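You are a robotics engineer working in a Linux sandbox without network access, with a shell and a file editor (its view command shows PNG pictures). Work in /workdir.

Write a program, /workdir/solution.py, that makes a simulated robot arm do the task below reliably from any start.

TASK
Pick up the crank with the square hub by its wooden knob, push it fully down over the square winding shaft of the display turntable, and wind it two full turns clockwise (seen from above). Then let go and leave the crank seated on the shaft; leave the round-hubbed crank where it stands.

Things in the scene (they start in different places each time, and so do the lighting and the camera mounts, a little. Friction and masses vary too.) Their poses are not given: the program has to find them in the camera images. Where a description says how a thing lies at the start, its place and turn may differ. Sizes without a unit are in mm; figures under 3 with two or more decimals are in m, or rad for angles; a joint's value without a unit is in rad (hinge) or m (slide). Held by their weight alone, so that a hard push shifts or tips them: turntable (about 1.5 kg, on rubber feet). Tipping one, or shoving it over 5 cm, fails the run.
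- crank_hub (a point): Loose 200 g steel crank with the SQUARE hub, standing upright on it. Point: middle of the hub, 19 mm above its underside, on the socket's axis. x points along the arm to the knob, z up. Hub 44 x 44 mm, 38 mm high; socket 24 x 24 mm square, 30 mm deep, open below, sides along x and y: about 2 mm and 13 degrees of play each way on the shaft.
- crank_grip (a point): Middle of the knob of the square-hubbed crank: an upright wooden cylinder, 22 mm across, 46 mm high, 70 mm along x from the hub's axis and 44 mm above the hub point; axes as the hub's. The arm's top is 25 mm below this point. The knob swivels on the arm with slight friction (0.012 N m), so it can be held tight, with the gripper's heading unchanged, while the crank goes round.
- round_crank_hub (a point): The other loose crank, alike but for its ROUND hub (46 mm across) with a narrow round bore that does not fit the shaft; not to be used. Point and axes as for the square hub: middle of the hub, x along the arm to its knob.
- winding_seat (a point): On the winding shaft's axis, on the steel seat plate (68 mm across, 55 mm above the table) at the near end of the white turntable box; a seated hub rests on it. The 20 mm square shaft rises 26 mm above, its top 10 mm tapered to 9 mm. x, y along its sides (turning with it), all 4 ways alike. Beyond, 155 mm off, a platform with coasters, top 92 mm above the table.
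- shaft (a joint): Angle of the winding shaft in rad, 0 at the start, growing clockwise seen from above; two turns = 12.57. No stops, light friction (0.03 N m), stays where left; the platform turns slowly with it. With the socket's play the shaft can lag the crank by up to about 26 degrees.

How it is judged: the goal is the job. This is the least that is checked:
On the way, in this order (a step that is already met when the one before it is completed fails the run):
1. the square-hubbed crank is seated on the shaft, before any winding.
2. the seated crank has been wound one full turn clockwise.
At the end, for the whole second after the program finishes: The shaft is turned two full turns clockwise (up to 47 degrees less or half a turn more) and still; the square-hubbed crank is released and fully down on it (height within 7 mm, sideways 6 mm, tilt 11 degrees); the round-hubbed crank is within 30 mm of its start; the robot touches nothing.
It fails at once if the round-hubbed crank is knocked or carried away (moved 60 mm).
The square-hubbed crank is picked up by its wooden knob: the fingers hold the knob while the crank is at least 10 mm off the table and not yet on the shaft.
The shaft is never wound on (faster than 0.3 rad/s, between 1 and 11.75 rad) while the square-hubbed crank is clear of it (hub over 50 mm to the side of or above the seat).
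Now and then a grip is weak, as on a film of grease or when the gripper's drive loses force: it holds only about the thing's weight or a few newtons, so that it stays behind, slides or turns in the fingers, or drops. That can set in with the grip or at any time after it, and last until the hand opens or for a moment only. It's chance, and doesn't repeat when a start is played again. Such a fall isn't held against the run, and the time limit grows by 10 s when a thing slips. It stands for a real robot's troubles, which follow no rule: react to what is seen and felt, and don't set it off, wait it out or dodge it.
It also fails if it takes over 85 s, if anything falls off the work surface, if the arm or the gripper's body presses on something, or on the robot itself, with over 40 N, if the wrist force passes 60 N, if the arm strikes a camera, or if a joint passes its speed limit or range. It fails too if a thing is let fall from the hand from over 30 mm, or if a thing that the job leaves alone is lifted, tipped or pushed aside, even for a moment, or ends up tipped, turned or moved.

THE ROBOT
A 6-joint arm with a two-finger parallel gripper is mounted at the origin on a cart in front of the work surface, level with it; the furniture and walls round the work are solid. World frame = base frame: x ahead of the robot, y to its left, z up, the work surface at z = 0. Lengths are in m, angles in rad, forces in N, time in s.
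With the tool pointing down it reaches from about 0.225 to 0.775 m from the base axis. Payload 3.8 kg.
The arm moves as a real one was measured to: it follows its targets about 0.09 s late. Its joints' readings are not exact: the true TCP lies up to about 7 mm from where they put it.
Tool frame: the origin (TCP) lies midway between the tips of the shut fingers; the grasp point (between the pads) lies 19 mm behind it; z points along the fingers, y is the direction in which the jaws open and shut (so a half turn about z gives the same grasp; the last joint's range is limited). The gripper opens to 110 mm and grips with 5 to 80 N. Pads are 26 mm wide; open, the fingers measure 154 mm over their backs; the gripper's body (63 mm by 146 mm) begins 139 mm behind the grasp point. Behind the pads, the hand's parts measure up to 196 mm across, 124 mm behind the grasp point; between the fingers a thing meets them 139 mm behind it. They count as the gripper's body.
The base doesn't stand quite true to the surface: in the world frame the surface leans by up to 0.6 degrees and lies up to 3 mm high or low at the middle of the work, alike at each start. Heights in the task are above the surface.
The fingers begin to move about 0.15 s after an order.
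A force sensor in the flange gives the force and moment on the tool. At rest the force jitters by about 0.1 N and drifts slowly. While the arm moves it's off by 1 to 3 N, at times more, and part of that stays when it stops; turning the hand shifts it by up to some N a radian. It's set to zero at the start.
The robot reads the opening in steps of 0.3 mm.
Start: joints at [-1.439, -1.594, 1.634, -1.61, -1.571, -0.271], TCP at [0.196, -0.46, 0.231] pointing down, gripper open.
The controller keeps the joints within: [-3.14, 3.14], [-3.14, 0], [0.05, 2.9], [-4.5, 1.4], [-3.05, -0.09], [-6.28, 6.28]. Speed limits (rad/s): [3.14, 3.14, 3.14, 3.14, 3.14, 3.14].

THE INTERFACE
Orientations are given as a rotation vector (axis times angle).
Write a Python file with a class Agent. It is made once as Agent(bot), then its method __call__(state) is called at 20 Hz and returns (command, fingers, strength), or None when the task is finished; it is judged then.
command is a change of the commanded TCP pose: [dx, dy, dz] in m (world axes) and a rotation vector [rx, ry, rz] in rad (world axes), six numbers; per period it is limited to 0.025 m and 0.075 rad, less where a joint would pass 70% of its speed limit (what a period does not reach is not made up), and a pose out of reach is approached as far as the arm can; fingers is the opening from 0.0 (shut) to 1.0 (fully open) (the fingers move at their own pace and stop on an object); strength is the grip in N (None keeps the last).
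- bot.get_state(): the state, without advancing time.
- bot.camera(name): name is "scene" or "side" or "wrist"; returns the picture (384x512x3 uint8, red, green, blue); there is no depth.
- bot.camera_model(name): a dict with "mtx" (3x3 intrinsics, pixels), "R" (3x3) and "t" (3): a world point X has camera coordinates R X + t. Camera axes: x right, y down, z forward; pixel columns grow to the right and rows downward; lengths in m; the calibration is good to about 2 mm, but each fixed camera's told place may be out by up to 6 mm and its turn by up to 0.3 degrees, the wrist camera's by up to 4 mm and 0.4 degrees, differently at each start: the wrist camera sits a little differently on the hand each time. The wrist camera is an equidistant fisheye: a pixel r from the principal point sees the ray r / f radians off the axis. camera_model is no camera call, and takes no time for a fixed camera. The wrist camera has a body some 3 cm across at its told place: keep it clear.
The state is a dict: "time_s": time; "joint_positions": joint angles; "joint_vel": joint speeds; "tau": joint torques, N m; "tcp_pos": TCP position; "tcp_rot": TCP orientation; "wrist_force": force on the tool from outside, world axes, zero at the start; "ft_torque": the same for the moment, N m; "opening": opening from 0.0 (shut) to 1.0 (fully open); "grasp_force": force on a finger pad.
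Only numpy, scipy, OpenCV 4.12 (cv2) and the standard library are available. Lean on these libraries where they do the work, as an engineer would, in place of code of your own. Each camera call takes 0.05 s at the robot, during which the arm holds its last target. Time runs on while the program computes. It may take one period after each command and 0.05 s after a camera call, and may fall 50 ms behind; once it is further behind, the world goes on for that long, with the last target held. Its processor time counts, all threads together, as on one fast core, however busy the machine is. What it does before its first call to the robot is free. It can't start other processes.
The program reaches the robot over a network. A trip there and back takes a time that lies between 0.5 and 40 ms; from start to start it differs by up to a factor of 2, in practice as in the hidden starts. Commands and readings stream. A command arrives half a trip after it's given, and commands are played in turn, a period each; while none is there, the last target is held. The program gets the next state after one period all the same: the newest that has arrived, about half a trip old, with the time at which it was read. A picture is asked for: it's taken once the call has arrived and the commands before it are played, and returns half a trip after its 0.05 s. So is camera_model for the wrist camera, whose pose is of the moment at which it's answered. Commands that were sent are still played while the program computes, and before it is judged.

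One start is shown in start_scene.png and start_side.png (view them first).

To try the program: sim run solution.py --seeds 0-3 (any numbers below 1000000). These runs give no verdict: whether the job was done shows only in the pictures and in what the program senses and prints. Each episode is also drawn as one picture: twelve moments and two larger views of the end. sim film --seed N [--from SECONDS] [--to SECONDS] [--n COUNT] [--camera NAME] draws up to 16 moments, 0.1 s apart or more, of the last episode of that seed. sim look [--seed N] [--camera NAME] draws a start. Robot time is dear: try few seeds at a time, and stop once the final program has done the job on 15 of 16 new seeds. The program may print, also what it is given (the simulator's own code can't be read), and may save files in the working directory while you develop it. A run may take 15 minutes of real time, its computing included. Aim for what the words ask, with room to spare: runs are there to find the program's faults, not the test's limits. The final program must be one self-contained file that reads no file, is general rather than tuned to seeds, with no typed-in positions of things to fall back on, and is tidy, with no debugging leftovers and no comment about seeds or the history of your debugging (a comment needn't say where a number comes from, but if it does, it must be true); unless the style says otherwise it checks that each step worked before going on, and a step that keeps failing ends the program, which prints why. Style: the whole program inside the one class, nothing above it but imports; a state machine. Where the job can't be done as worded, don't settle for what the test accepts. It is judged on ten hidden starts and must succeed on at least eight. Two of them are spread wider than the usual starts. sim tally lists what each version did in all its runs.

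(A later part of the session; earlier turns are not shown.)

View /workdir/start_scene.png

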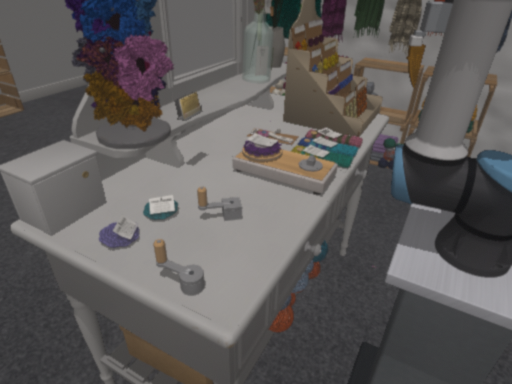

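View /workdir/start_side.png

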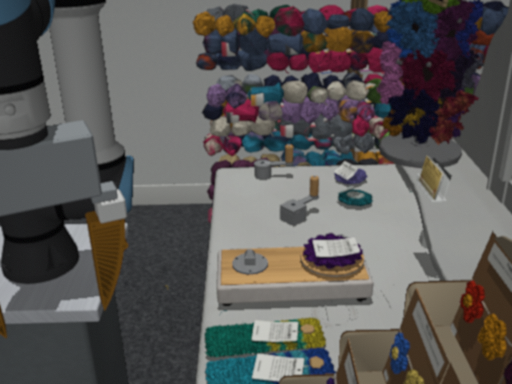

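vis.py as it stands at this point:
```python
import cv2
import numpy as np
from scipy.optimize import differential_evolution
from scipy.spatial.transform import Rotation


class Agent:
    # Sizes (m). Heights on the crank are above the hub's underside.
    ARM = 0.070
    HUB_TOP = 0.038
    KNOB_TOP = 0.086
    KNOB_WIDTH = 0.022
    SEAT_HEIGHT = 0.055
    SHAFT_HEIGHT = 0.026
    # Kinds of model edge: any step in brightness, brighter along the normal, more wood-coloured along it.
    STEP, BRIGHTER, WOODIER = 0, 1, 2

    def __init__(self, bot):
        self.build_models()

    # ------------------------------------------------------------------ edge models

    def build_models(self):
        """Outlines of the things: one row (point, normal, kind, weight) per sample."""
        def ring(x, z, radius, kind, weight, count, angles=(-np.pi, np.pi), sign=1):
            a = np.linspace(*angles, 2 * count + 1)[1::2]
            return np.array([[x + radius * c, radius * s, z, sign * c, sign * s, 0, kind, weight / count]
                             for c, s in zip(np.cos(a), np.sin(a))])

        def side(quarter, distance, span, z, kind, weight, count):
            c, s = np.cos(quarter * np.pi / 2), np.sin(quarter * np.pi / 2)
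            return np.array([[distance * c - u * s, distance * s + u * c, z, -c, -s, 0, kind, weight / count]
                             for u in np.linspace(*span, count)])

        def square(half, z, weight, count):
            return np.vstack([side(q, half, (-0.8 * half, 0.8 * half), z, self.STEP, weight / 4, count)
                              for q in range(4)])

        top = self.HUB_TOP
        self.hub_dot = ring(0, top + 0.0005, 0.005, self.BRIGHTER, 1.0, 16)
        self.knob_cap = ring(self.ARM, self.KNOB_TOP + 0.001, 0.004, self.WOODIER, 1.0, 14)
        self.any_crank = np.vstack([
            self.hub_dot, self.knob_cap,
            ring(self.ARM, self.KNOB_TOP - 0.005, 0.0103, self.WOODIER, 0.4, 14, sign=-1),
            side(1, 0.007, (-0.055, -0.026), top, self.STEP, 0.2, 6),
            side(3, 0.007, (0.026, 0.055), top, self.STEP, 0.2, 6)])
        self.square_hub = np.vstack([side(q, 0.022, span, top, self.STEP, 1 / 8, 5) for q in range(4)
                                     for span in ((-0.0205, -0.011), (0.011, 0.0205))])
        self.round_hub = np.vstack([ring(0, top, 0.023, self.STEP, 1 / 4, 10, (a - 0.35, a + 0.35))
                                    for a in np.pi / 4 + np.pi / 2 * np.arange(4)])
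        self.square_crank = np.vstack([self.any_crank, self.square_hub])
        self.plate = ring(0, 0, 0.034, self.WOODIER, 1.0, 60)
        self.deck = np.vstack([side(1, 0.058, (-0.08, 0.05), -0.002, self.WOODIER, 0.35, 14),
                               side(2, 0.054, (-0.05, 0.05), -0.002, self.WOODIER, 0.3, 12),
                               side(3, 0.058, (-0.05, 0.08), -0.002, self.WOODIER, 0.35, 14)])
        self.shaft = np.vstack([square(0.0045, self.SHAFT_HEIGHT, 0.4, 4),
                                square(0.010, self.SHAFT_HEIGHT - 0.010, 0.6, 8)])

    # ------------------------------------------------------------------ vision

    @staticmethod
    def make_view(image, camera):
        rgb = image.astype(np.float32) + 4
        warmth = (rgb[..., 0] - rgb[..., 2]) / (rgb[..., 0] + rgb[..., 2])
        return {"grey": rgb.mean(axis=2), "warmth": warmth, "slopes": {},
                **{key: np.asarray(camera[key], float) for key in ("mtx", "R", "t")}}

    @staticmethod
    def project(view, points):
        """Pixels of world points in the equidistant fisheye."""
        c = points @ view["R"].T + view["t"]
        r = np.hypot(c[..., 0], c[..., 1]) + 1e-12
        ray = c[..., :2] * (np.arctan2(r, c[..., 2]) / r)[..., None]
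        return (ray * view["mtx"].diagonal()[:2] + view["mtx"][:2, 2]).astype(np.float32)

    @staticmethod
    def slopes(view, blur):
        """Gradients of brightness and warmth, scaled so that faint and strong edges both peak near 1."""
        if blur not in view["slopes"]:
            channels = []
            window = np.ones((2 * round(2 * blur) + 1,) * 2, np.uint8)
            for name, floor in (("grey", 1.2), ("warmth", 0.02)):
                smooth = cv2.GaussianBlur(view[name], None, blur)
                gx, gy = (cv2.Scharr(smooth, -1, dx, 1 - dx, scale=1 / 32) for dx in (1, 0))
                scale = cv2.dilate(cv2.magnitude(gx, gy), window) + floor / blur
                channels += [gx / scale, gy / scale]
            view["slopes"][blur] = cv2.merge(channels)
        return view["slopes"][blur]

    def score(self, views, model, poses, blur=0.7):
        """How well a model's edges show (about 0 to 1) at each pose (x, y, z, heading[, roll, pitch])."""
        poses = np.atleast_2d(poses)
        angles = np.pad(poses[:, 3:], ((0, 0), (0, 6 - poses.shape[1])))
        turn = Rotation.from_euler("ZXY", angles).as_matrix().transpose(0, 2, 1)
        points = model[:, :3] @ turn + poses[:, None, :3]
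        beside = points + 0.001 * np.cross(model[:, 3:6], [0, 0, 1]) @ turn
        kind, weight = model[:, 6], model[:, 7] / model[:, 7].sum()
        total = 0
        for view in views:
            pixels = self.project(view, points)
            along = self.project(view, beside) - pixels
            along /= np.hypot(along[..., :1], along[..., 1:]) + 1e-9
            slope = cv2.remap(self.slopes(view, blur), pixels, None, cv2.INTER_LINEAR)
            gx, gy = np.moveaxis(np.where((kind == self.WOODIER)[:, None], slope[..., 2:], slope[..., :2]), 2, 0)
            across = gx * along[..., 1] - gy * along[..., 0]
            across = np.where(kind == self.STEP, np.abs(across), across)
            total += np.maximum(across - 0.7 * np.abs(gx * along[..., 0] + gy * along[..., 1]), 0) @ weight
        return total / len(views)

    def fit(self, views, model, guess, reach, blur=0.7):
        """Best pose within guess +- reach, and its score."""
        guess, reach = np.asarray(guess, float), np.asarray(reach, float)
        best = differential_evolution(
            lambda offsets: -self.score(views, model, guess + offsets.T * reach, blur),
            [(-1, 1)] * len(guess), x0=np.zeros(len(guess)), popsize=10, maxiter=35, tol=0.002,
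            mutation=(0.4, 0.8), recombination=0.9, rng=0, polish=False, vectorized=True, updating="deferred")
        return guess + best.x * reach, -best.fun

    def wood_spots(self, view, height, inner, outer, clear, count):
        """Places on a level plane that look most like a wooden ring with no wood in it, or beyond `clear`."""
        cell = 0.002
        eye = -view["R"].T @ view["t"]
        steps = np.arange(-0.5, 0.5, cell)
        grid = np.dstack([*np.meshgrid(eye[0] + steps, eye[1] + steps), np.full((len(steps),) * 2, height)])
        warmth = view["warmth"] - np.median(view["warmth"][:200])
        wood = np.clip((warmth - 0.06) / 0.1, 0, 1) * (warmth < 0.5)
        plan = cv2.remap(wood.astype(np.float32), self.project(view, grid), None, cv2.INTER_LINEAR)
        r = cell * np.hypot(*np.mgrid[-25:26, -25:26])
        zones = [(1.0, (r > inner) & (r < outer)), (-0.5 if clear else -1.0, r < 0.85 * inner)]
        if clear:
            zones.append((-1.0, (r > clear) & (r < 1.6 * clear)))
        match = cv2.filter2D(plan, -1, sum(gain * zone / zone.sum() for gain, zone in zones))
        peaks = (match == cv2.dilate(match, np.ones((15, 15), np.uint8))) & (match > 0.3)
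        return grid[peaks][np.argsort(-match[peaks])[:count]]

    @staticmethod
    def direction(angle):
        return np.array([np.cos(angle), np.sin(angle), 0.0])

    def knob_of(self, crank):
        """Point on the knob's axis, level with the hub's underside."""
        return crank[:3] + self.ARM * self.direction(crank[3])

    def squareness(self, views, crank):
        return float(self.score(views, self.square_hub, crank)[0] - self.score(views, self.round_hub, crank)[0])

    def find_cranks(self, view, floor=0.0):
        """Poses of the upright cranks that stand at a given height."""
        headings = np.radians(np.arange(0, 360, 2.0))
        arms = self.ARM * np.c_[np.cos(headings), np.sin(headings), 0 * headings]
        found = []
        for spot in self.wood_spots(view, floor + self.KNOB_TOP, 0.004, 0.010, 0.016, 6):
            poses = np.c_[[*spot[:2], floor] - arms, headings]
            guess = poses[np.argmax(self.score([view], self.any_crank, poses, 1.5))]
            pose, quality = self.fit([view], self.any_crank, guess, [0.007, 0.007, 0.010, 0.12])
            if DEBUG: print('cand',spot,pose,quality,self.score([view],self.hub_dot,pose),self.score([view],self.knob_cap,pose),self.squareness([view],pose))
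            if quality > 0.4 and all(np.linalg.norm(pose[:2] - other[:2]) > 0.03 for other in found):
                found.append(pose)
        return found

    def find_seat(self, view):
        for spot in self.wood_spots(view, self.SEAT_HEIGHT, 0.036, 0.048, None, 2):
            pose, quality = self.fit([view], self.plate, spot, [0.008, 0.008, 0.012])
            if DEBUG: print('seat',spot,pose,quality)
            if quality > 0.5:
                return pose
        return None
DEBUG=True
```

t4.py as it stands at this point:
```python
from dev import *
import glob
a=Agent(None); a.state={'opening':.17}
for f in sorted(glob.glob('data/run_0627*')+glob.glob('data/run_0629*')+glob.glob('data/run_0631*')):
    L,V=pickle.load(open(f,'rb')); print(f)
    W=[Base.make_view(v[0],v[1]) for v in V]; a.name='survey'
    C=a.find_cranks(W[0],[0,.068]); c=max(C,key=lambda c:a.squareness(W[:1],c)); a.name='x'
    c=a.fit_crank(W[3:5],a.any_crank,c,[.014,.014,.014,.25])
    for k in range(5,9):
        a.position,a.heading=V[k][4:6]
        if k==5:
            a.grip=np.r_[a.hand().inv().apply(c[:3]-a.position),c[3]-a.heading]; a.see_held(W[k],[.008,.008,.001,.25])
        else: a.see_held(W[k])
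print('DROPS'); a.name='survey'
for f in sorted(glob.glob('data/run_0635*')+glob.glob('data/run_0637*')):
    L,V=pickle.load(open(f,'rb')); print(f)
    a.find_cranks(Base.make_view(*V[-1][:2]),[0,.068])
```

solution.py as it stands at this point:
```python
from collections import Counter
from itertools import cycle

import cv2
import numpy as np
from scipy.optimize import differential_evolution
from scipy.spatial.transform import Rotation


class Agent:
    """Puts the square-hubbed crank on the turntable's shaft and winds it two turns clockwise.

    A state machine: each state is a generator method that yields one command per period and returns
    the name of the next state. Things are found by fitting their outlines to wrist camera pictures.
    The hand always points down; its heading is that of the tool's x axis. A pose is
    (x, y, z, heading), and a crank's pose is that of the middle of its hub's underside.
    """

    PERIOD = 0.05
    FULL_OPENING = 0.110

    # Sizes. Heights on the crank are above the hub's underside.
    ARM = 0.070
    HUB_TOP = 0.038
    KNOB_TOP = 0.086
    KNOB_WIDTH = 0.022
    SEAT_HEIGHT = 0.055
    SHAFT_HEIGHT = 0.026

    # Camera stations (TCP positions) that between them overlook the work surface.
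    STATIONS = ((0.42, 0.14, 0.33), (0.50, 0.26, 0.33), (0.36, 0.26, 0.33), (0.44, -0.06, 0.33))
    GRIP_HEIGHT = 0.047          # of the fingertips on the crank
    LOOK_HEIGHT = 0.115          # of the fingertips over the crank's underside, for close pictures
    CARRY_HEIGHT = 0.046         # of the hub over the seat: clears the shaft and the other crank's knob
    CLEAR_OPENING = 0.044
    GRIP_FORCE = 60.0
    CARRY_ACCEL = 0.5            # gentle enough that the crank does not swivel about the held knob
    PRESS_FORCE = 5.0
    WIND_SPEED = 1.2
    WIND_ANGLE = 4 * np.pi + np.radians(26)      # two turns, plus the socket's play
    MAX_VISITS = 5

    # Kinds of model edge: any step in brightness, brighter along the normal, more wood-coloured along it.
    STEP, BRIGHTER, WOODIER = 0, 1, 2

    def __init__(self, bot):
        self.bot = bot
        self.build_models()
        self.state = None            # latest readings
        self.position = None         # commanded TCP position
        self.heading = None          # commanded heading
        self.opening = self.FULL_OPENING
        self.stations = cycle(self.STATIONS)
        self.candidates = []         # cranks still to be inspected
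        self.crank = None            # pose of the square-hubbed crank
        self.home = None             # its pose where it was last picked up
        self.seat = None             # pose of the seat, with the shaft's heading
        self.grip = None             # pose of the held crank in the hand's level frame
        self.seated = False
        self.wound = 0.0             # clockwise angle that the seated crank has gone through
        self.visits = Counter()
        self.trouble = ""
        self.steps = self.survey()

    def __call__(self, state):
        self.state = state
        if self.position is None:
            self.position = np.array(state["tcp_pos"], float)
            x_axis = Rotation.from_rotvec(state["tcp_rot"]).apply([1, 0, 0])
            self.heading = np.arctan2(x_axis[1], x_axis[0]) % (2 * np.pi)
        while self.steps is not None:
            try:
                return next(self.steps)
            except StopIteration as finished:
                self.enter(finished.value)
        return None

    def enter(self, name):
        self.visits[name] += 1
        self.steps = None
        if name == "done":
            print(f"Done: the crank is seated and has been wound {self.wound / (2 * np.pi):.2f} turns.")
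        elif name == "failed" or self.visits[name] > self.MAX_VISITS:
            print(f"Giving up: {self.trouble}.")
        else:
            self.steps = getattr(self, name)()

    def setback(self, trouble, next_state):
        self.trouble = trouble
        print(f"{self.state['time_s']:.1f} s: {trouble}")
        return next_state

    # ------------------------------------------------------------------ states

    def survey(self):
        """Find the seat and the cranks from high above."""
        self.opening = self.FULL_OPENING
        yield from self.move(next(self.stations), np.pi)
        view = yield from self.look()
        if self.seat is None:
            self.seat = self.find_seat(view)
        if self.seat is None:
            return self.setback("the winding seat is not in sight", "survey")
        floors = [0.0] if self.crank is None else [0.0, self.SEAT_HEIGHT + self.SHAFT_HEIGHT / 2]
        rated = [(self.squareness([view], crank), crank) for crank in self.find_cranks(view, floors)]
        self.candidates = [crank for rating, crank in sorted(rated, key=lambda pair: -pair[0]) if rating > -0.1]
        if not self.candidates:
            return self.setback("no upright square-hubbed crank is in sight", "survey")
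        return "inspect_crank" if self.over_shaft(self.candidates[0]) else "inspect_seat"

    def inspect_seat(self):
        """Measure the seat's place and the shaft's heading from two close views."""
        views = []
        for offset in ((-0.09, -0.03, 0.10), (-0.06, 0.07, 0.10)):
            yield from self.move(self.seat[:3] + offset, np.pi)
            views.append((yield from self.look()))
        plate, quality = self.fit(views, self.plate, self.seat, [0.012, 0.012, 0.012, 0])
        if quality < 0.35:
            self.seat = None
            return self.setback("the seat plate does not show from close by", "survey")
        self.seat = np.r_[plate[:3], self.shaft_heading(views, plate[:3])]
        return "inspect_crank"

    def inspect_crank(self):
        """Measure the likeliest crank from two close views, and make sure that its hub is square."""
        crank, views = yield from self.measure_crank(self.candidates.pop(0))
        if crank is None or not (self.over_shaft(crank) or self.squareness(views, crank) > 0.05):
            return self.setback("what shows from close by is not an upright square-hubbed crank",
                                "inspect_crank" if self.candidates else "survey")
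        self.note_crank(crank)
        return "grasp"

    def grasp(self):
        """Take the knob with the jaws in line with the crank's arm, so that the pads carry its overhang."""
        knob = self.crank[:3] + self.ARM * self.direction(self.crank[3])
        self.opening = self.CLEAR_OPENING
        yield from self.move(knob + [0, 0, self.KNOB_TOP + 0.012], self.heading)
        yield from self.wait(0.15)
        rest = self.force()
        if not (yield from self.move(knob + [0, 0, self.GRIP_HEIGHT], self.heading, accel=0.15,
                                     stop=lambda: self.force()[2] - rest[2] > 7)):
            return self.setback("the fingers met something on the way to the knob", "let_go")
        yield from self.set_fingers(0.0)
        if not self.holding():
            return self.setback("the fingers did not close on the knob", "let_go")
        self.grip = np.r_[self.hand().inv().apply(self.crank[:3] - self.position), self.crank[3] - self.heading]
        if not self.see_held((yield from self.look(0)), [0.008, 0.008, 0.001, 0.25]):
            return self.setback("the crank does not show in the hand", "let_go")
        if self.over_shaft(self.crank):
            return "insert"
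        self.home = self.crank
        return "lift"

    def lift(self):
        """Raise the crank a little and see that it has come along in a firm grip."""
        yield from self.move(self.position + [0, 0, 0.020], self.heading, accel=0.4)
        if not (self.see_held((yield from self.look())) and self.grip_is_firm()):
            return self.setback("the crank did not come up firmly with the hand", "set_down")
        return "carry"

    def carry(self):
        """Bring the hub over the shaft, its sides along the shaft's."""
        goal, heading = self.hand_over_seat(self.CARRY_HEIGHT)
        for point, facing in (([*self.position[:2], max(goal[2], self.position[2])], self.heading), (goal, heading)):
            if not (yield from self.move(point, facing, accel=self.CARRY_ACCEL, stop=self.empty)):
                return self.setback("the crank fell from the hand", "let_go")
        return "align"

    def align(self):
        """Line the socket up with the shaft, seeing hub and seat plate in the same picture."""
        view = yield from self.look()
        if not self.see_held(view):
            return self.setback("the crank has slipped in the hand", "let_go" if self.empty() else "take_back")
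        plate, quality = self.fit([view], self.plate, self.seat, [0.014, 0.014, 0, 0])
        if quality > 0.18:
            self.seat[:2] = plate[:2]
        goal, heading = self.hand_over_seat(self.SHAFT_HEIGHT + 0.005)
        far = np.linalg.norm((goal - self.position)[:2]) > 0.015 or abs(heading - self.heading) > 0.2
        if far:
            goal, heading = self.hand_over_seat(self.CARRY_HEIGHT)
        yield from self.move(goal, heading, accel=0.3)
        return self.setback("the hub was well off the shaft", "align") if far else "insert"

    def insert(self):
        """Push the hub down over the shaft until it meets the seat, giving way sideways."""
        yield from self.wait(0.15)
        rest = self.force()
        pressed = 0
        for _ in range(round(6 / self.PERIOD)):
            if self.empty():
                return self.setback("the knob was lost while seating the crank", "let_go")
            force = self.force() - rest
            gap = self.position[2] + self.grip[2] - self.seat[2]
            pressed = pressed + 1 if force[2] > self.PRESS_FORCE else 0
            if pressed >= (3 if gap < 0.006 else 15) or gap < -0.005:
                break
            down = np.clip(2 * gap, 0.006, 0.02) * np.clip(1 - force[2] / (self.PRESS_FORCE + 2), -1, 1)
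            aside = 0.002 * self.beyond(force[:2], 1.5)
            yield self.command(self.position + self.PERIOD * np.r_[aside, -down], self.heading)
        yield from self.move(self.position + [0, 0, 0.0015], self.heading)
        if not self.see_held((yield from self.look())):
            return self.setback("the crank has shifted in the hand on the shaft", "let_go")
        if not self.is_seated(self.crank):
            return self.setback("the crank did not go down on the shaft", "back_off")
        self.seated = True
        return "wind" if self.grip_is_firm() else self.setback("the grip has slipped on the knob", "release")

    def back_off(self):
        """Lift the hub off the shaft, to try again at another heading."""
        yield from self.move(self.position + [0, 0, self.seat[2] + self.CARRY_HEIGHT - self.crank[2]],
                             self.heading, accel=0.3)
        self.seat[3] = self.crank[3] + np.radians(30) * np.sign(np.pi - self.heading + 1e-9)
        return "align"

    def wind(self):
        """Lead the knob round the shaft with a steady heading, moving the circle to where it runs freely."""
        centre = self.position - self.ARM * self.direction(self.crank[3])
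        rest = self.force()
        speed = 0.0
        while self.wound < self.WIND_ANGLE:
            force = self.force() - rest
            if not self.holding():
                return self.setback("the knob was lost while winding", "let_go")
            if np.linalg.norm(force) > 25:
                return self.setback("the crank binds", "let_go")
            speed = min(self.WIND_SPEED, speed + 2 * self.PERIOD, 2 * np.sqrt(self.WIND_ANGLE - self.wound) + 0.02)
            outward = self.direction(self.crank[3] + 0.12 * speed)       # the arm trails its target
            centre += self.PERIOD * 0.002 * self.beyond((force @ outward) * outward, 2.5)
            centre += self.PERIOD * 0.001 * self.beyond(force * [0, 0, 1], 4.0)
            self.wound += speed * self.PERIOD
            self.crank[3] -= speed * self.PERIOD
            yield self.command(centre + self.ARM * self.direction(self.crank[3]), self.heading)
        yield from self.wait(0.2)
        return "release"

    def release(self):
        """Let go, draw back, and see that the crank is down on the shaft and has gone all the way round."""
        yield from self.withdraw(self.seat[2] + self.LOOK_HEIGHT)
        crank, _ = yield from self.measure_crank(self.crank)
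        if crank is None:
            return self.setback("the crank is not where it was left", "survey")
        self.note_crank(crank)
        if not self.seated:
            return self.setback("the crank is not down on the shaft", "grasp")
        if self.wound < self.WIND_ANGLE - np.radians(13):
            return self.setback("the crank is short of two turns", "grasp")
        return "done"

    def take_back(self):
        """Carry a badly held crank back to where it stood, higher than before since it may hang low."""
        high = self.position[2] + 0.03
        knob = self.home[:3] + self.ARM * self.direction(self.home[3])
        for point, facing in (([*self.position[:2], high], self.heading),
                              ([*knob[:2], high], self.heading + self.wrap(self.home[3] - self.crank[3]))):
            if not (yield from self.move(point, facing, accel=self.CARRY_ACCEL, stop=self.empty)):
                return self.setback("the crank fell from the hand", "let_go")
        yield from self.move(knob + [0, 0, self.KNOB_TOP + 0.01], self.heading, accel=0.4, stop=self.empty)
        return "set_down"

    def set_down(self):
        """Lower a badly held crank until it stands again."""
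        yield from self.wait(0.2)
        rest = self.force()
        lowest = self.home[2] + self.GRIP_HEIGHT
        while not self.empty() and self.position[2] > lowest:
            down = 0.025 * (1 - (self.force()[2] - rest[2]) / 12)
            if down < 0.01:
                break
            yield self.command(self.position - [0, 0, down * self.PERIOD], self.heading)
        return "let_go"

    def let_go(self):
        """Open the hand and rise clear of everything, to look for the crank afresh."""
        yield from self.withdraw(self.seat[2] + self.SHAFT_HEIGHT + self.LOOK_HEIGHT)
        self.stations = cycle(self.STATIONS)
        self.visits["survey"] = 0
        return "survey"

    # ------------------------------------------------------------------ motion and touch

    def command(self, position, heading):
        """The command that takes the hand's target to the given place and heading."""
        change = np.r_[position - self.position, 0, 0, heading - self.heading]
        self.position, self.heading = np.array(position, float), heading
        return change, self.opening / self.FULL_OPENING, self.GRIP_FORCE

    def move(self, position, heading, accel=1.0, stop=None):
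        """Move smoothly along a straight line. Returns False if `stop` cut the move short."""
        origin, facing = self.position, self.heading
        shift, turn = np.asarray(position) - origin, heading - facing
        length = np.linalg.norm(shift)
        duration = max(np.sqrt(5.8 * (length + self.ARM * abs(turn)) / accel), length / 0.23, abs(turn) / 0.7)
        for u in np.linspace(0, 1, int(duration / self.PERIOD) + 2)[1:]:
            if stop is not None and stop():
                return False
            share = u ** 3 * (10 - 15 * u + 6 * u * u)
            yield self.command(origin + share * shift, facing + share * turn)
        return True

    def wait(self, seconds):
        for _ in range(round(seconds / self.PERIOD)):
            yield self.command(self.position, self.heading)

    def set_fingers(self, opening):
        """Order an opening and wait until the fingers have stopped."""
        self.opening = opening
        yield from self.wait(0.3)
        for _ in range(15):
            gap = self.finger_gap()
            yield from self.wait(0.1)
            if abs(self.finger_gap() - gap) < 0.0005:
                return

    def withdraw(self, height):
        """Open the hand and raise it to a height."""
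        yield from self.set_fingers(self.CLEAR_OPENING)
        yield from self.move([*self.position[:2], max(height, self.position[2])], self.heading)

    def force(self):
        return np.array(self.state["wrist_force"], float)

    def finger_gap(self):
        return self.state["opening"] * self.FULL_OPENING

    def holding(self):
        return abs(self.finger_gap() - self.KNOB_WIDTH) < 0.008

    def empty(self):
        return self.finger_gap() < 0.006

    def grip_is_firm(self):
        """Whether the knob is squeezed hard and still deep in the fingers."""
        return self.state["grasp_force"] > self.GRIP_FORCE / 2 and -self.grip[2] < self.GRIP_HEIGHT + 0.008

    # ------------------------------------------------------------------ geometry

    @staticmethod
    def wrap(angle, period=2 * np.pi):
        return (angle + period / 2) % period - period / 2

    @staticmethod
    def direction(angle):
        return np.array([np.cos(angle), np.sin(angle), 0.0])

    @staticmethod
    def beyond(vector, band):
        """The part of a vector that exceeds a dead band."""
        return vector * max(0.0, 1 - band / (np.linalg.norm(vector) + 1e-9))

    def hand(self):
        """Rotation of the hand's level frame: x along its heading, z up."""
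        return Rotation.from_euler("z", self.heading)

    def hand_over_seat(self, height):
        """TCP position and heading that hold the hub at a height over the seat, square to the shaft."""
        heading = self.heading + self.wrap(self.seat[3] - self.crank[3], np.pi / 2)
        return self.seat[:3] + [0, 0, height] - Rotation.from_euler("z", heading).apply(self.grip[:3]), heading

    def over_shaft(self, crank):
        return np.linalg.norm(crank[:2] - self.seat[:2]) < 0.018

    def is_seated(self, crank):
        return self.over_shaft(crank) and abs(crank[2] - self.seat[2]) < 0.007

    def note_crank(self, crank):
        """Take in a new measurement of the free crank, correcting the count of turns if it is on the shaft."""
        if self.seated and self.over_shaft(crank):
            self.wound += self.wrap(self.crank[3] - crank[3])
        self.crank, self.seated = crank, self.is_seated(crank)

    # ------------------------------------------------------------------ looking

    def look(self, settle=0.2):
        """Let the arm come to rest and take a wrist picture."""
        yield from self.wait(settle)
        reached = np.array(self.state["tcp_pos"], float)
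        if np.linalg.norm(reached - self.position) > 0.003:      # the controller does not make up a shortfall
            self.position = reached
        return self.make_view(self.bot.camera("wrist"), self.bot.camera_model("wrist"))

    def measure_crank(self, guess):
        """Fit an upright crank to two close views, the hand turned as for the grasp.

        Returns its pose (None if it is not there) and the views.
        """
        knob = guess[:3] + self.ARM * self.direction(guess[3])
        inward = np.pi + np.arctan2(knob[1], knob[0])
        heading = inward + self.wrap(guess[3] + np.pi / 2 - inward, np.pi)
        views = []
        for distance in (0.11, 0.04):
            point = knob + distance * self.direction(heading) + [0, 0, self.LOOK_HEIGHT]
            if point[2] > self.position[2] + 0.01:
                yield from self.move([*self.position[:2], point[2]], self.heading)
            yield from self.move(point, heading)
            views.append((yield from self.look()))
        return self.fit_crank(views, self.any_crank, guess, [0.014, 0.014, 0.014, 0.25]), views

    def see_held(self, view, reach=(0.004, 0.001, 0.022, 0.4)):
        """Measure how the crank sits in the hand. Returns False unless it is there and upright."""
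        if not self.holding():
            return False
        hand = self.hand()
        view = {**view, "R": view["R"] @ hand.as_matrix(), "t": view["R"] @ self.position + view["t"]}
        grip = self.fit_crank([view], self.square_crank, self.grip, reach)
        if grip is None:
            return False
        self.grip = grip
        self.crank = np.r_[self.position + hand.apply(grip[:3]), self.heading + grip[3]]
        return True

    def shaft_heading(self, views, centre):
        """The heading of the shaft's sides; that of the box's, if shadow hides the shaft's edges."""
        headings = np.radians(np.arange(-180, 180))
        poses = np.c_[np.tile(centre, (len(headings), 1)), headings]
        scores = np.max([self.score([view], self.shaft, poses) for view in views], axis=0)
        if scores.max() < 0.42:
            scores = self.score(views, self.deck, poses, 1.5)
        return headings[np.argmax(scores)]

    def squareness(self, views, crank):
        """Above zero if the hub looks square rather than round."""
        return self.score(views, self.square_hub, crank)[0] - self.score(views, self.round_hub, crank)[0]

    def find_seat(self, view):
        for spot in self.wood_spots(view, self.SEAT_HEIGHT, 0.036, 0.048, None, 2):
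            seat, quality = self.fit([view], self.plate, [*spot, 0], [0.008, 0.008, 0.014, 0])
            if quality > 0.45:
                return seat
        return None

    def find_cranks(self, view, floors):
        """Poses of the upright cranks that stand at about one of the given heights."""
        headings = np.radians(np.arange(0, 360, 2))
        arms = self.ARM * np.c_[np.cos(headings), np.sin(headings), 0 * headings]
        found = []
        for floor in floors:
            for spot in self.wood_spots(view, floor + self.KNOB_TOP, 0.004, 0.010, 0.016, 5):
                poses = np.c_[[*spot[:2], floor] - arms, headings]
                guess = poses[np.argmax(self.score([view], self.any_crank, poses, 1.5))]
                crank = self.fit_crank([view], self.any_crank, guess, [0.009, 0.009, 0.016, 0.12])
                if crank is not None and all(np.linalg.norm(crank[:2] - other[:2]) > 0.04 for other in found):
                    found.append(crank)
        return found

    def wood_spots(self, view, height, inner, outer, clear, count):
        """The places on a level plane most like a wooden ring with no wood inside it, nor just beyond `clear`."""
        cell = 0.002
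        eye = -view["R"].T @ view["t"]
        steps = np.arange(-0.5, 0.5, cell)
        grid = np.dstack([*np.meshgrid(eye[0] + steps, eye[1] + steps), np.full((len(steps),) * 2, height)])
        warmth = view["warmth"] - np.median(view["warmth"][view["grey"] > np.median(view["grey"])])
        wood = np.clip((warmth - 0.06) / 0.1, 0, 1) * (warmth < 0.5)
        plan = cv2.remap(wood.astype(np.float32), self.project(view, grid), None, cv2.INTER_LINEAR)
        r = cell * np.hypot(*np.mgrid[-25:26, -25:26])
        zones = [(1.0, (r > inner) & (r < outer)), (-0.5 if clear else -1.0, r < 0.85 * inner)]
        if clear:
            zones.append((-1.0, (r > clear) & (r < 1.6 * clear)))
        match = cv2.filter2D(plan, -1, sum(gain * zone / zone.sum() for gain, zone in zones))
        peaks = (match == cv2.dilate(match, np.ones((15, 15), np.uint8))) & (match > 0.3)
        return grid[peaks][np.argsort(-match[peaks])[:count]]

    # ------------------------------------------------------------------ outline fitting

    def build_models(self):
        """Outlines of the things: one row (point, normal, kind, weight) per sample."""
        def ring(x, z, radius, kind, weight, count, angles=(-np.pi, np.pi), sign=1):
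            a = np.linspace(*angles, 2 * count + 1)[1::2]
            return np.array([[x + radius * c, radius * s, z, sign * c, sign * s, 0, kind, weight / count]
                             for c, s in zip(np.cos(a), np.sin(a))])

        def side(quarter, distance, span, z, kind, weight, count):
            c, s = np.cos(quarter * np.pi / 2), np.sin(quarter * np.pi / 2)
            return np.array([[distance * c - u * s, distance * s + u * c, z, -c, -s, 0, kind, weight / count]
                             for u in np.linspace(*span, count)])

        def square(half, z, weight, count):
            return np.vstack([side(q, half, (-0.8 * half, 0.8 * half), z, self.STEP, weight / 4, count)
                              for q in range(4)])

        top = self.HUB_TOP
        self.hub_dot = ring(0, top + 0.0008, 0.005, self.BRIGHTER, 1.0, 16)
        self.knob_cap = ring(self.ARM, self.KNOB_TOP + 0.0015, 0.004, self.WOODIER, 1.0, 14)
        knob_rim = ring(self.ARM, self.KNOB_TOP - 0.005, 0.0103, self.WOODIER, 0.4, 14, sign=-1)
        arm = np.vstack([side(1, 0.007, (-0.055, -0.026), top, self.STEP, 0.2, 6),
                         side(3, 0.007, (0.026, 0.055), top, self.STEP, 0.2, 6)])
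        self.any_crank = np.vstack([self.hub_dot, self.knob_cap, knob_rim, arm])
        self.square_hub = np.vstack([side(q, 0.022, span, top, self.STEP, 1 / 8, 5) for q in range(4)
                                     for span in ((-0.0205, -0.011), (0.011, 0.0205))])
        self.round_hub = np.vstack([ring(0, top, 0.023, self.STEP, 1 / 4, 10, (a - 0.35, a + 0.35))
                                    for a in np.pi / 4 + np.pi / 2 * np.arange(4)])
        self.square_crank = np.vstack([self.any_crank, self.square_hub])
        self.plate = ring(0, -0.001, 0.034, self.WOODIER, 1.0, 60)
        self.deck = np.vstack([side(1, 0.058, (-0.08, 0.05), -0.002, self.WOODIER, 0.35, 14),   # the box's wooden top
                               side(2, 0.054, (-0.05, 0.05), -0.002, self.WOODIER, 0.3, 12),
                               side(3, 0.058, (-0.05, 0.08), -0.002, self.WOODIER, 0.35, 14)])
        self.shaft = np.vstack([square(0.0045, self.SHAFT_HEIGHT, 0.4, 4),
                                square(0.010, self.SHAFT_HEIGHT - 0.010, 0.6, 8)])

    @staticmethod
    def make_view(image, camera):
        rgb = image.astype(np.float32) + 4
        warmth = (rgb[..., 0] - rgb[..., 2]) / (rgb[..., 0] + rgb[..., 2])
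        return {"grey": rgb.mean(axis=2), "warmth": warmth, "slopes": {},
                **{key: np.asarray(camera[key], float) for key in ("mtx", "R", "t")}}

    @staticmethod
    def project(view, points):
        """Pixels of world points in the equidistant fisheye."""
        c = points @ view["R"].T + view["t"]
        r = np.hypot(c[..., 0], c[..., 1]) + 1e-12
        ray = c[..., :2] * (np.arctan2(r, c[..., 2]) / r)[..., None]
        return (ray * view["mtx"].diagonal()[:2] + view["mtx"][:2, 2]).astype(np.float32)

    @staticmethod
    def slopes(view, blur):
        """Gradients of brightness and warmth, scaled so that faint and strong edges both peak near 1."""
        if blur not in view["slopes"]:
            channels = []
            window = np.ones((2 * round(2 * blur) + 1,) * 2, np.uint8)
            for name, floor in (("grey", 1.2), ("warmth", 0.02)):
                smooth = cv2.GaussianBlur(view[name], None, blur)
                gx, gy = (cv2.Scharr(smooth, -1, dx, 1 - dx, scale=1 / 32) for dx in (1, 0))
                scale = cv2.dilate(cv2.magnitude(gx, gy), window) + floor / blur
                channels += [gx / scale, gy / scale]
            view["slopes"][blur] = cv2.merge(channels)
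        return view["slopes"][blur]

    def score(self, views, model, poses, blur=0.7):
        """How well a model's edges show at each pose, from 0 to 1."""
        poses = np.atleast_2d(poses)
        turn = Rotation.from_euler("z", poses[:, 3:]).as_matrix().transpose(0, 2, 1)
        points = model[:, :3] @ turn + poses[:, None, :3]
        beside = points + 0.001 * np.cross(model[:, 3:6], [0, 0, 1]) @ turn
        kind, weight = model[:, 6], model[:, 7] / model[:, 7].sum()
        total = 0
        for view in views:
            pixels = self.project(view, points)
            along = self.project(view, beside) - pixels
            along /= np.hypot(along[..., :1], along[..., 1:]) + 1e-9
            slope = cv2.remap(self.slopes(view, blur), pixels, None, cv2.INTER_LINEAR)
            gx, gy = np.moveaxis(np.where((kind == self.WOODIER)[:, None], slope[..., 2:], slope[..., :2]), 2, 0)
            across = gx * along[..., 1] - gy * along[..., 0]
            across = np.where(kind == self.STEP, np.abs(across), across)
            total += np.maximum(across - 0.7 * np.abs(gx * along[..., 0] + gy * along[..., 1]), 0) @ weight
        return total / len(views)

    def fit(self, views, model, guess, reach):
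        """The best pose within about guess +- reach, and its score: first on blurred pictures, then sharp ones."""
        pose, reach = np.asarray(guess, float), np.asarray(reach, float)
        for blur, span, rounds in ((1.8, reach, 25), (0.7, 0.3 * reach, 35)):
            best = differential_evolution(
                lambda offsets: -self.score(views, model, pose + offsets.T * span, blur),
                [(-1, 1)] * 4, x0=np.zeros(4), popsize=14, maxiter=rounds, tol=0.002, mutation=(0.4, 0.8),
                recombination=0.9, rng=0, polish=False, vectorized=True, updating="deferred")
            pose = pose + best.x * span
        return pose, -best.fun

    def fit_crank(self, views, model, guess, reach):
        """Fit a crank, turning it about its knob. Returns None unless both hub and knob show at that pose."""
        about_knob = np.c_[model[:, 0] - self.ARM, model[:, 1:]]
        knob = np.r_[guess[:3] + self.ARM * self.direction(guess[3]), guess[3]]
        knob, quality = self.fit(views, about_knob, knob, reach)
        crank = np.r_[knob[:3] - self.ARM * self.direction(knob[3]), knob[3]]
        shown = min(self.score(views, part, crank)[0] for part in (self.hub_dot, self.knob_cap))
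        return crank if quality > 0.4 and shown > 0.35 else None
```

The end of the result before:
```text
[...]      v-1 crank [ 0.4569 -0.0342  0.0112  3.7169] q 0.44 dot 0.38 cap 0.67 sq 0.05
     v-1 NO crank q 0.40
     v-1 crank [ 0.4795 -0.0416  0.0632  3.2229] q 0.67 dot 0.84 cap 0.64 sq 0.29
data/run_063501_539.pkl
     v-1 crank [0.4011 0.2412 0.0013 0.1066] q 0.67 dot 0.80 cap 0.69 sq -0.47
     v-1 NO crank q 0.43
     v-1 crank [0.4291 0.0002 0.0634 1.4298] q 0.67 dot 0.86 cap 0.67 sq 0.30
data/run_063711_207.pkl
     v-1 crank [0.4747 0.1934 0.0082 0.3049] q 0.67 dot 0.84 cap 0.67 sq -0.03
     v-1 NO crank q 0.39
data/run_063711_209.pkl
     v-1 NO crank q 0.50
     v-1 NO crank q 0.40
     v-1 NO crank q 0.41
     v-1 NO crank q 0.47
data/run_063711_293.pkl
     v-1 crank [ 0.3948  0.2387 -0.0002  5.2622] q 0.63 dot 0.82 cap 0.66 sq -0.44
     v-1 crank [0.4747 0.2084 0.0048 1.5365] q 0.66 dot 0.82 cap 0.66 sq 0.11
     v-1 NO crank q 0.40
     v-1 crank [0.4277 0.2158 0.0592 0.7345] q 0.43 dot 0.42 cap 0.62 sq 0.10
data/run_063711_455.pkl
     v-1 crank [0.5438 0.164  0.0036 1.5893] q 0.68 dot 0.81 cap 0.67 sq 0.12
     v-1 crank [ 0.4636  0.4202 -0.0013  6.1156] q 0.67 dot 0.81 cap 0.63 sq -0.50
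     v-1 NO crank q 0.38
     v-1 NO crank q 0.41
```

```bash
cd /workdir; python3 - <<'E'
s=open('solution.py').read()
s=s.replace("quality > 0.4 and shown > 0.35","quality > 0.4 and shown > 0.47")
a=s.index('        found = []\n'); b=s.index('    def wood_spots(')
s=s[:a]+'''        found = []
        for floor in floors:
            for spot in self.wood_spots(view, floor + self.KNOB_TOP, 0.004, 0.010, 0.016, 5):
                poses = np.c_[[*spot[:2], floor] - arms, headings]
                guess = poses[np.argmax(self.score([view], self.any_crank, poses, 1.5))]
                found.append(self.fit_crank([view], self.any_crank, guess, [0.009, 0.009, 0.016, 0.12]))
        found = sorted((crank for crank in found if crank is not None),
                       key=lambda crank: -self.score([view], self.any_crank, crank)[0])
        knobs = [self.project(view, self.knob_of(crank) + [0, 0, self.KNOB_TOP]) for crank in found]
        return [crank for i, crank in enumerate(found)           # one crank to a knob
                if all(np.linalg.norm(knobs[i] - better) > 6 for better in knobs[:i])]

'''+s[b:]
s=s.replace('''    def hand(self):''','''    def knob_of(self, crank):
        """Point on the knob's axis, level with the hub's underside."""
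        return crank[:3] + self.ARM * self.direction(crank[3])

    def hand(self):''')
for n in ('self.crank','self.home','guess'):
    s=s.replace("%s[:3] + self.ARM * self.direction(%s[3])"%(n,n),"self.knob_of(%s)"%n)
a=s.index('            gx, gy = np.moveaxis'); b=s.index('        return total / len(views)')
s=s[:a]+'''            gx, gy = slope[..., 0::2], slope[..., 1::2]
            across = gx * along[..., 1:] - gy * along[..., :1]
            across = np.where((kind == self.STEP)[:, None], np.abs(across), across)
            evidence = np.maximum(across - 0.7 * np.abs(gx * along[..., :1] + gy * along[..., 1:]), 0)
            grey, warmth = evidence[..., 0], evidence[..., 1]
            total += np.maximum(grey * (kind != self.WOODIER), warmth * (kind != self.BRIGHTER)) @ weight
'''+s[b:]
a=s.index('    def squareness('); b=s.index('    def find_seat(')
s=s[:a]+'''    def squareness(self, views, crank):
        """Above zero if the hub looks square rather than round.

        Each stretch of outline may lie a little off, since pale steel on the table shows only as a thin line.
        """
        def best(stretches):
            return np.mean([max(self.score(views, np.c_[part[:, :3] + slack * part[:, 3:6], part[:, 3:]], crank)[0]
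                                for slack in (-0.0008, 0, 0.0008)) for part in stretches])

        return best(np.split(self.square_hub, 4)) - best(np.split(self.round_hub, 4))

'''+s[b:]
s=s.replace("any step in brightness, brighter","any step in brightness or colour, brighter").replace("more wood-coloured along it","woodier along it")
open('solution.py','w').write(s)
E
cat solution.py devtail.py > dev.py; cat > t5.py <<'E'
from solution import *
import glob,pickle
np.set_printoptions(precision=3,suppress=True,linewidth=200)
a=Agent(None)
for f in sorted(glob.glob('data/run_0627*')+glob.glob('data/run_0629*')+glob.glob('data/run_0631*')):
    L,V=pickle.load(open(f,'rb')); print(f)
    W=[a.make_view(v[0],v[1]) for v in V]
    for c in a.find_cranks(W[0],[0,.068]):
        out=[]
        for k in (2,3,4,9,10):
            p=a.fit_crank([W[k]],a.any_crank,c,[.014,.014,.014,.25])
            out.append(np.nan if p is None else a.squareness([W[k]],p))
        print('  ',c,'%.2f'%a.squareness(W[:1],c),np.array(out))
for f in sorted(glob.glob('data/run_0635*')+glob.glob('data/run_0637*')):
    L,V=pickle.load(open(f,'rb')); v=a.make_view(*V[-1][:2])
    print(f,[(c,round(a.squareness([v],c),2)) for c in a.find_cranks(v,[0,.068])])
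E
python3 t5.py
```

```text
data/run_062709_541.pkl
   [0.503 0.205 0.007 5.961] -0.38 [-0.552 -0.535 -0.534 -0.55  -0.513]
   [0.381 0.236 0.006 0.544] 0.34 [0.511 0.423 0.501   nan   nan]
data/run_062709_606.pkl
   [0.493 0.392 0.005 5.976] -0.50 [nan nan nan nan nan]
   [0.53  0.137 0.009 6.101] 0.37 [0.51  0.489 0.458   nan   nan]
data/run_062929_303.pkl
   [0.464 0.419 0.001 6.114] -0.47 [   nan -0.422 -0.49     nan    nan]
   [0.562 0.281 0.001 1.144] 0.36 [  nan 0.498 0.347   nan   nan]
data/run_062929_421.pkl
   [0.57  0.355 0.011 3.641] 0.43 [  nan 0.542 0.504   nan   nan]
   [0.453 0.212 0.007 0.467] -0.43 [-0.601 -0.474    nan    nan    nan]
data/run_062929_79.pkl
   [ 0.401  0.241 -0.001  0.109] -0.48 [-0.563 -0.35     nan -0.567 -0.585]
   [0.525 0.306 0.002 2.036] 0.40 [  nan 0.446 0.412   nan   nan]
data/run_062930_695.pkl
   [0.419 0.174 0.005 0.338] -0.45 [-0.452 -0.548    nan    nan    nan]
   [0.469 0.349 0.005 2.135] 0.37 [  nan 0.508 0.382   nan   nan]
data/run_063109_56.pkl
   [0.411 0.339 0.004 0.182] -0.52 [   nan -0.589    nan    nan    nan]
   [0.423 0.1   0.    0.376] 0.40 [0.329 0.425 0.376   nan   nan]
data/run_063109_690.pkl
   [0.5   0.327 0.009 4.501] 0.30 [0.434 0.443 0.51    nan   nan]
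   [0.475 0.193 0.008 0.194] -0.35 [-0.491    nan -0.5   -0.569 -0.469]
data/run_063112_190.pkl
   [0.436 0.211 0.001 6.056] -0.44 [-0.39  -0.436 -0.413 -0.498 -0.467]
   [0.56  0.295 0.003 5.026] 0.29 [0.485 0.424 0.392   nan   nan]
data/run_063122_922.pkl
   [0.415 0.182 0.006 0.363] -0.46 [-0.609    nan -0.5      nan    nan]
   [ 0.405  0.411 -0.003  5.782] 0.40 [  nan 0.514 0.523   nan   nan]
data/run_063501_353.pkl [(array([ 0.464,  0.42 , -0.002,  6.117]), np.float64(-0.47)), (array([ 0.453, -0.074,  0.062,  1.311]), np.float64(0.3))]
data/run_063501_37.pkl [(array([ 0.493, -0.054,  0.065,  2.855]), np.float64(0.38)), (array([0.419, 0.175, 0.004, 0.231]), np.float64(-0.42))]
data/run_063501_404.pkl [(array([ 0.479, -0.042,  0.063,  3.223]), np.float64(0.48)), (array([0.453, 0.212, 0.008, 0.46 ]), np.float64(-0.36))]
data/run_063501_539.pkl [(array([0.401, 0.241, 0.002, 0.106]), np.float64(-0.49)), (array([0.429, 0.   , 0.064, 1.429]), np.float64(0.39))]
data/run_063711_207.pkl [(array([0.475, 0.193, 0.009, 0.306]), np.float64(-0.32))]
data/run_063711_209.pkl []
data/run_063711_293.pkl [(array([0.475, 0.209, 0.004, 1.536]), np.float64(0.28)), (array([ 0.395,  0.239, -0.001,  5.263]), np.float64(-0.44))]
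data/run_063711_455.pkl [(array([0.544, 0.164, 0.004, 1.589]), np.float64(0.3)), (array([ 0.464,  0.42 , -0.002,  6.117]), np.float64(-0.48))]
```

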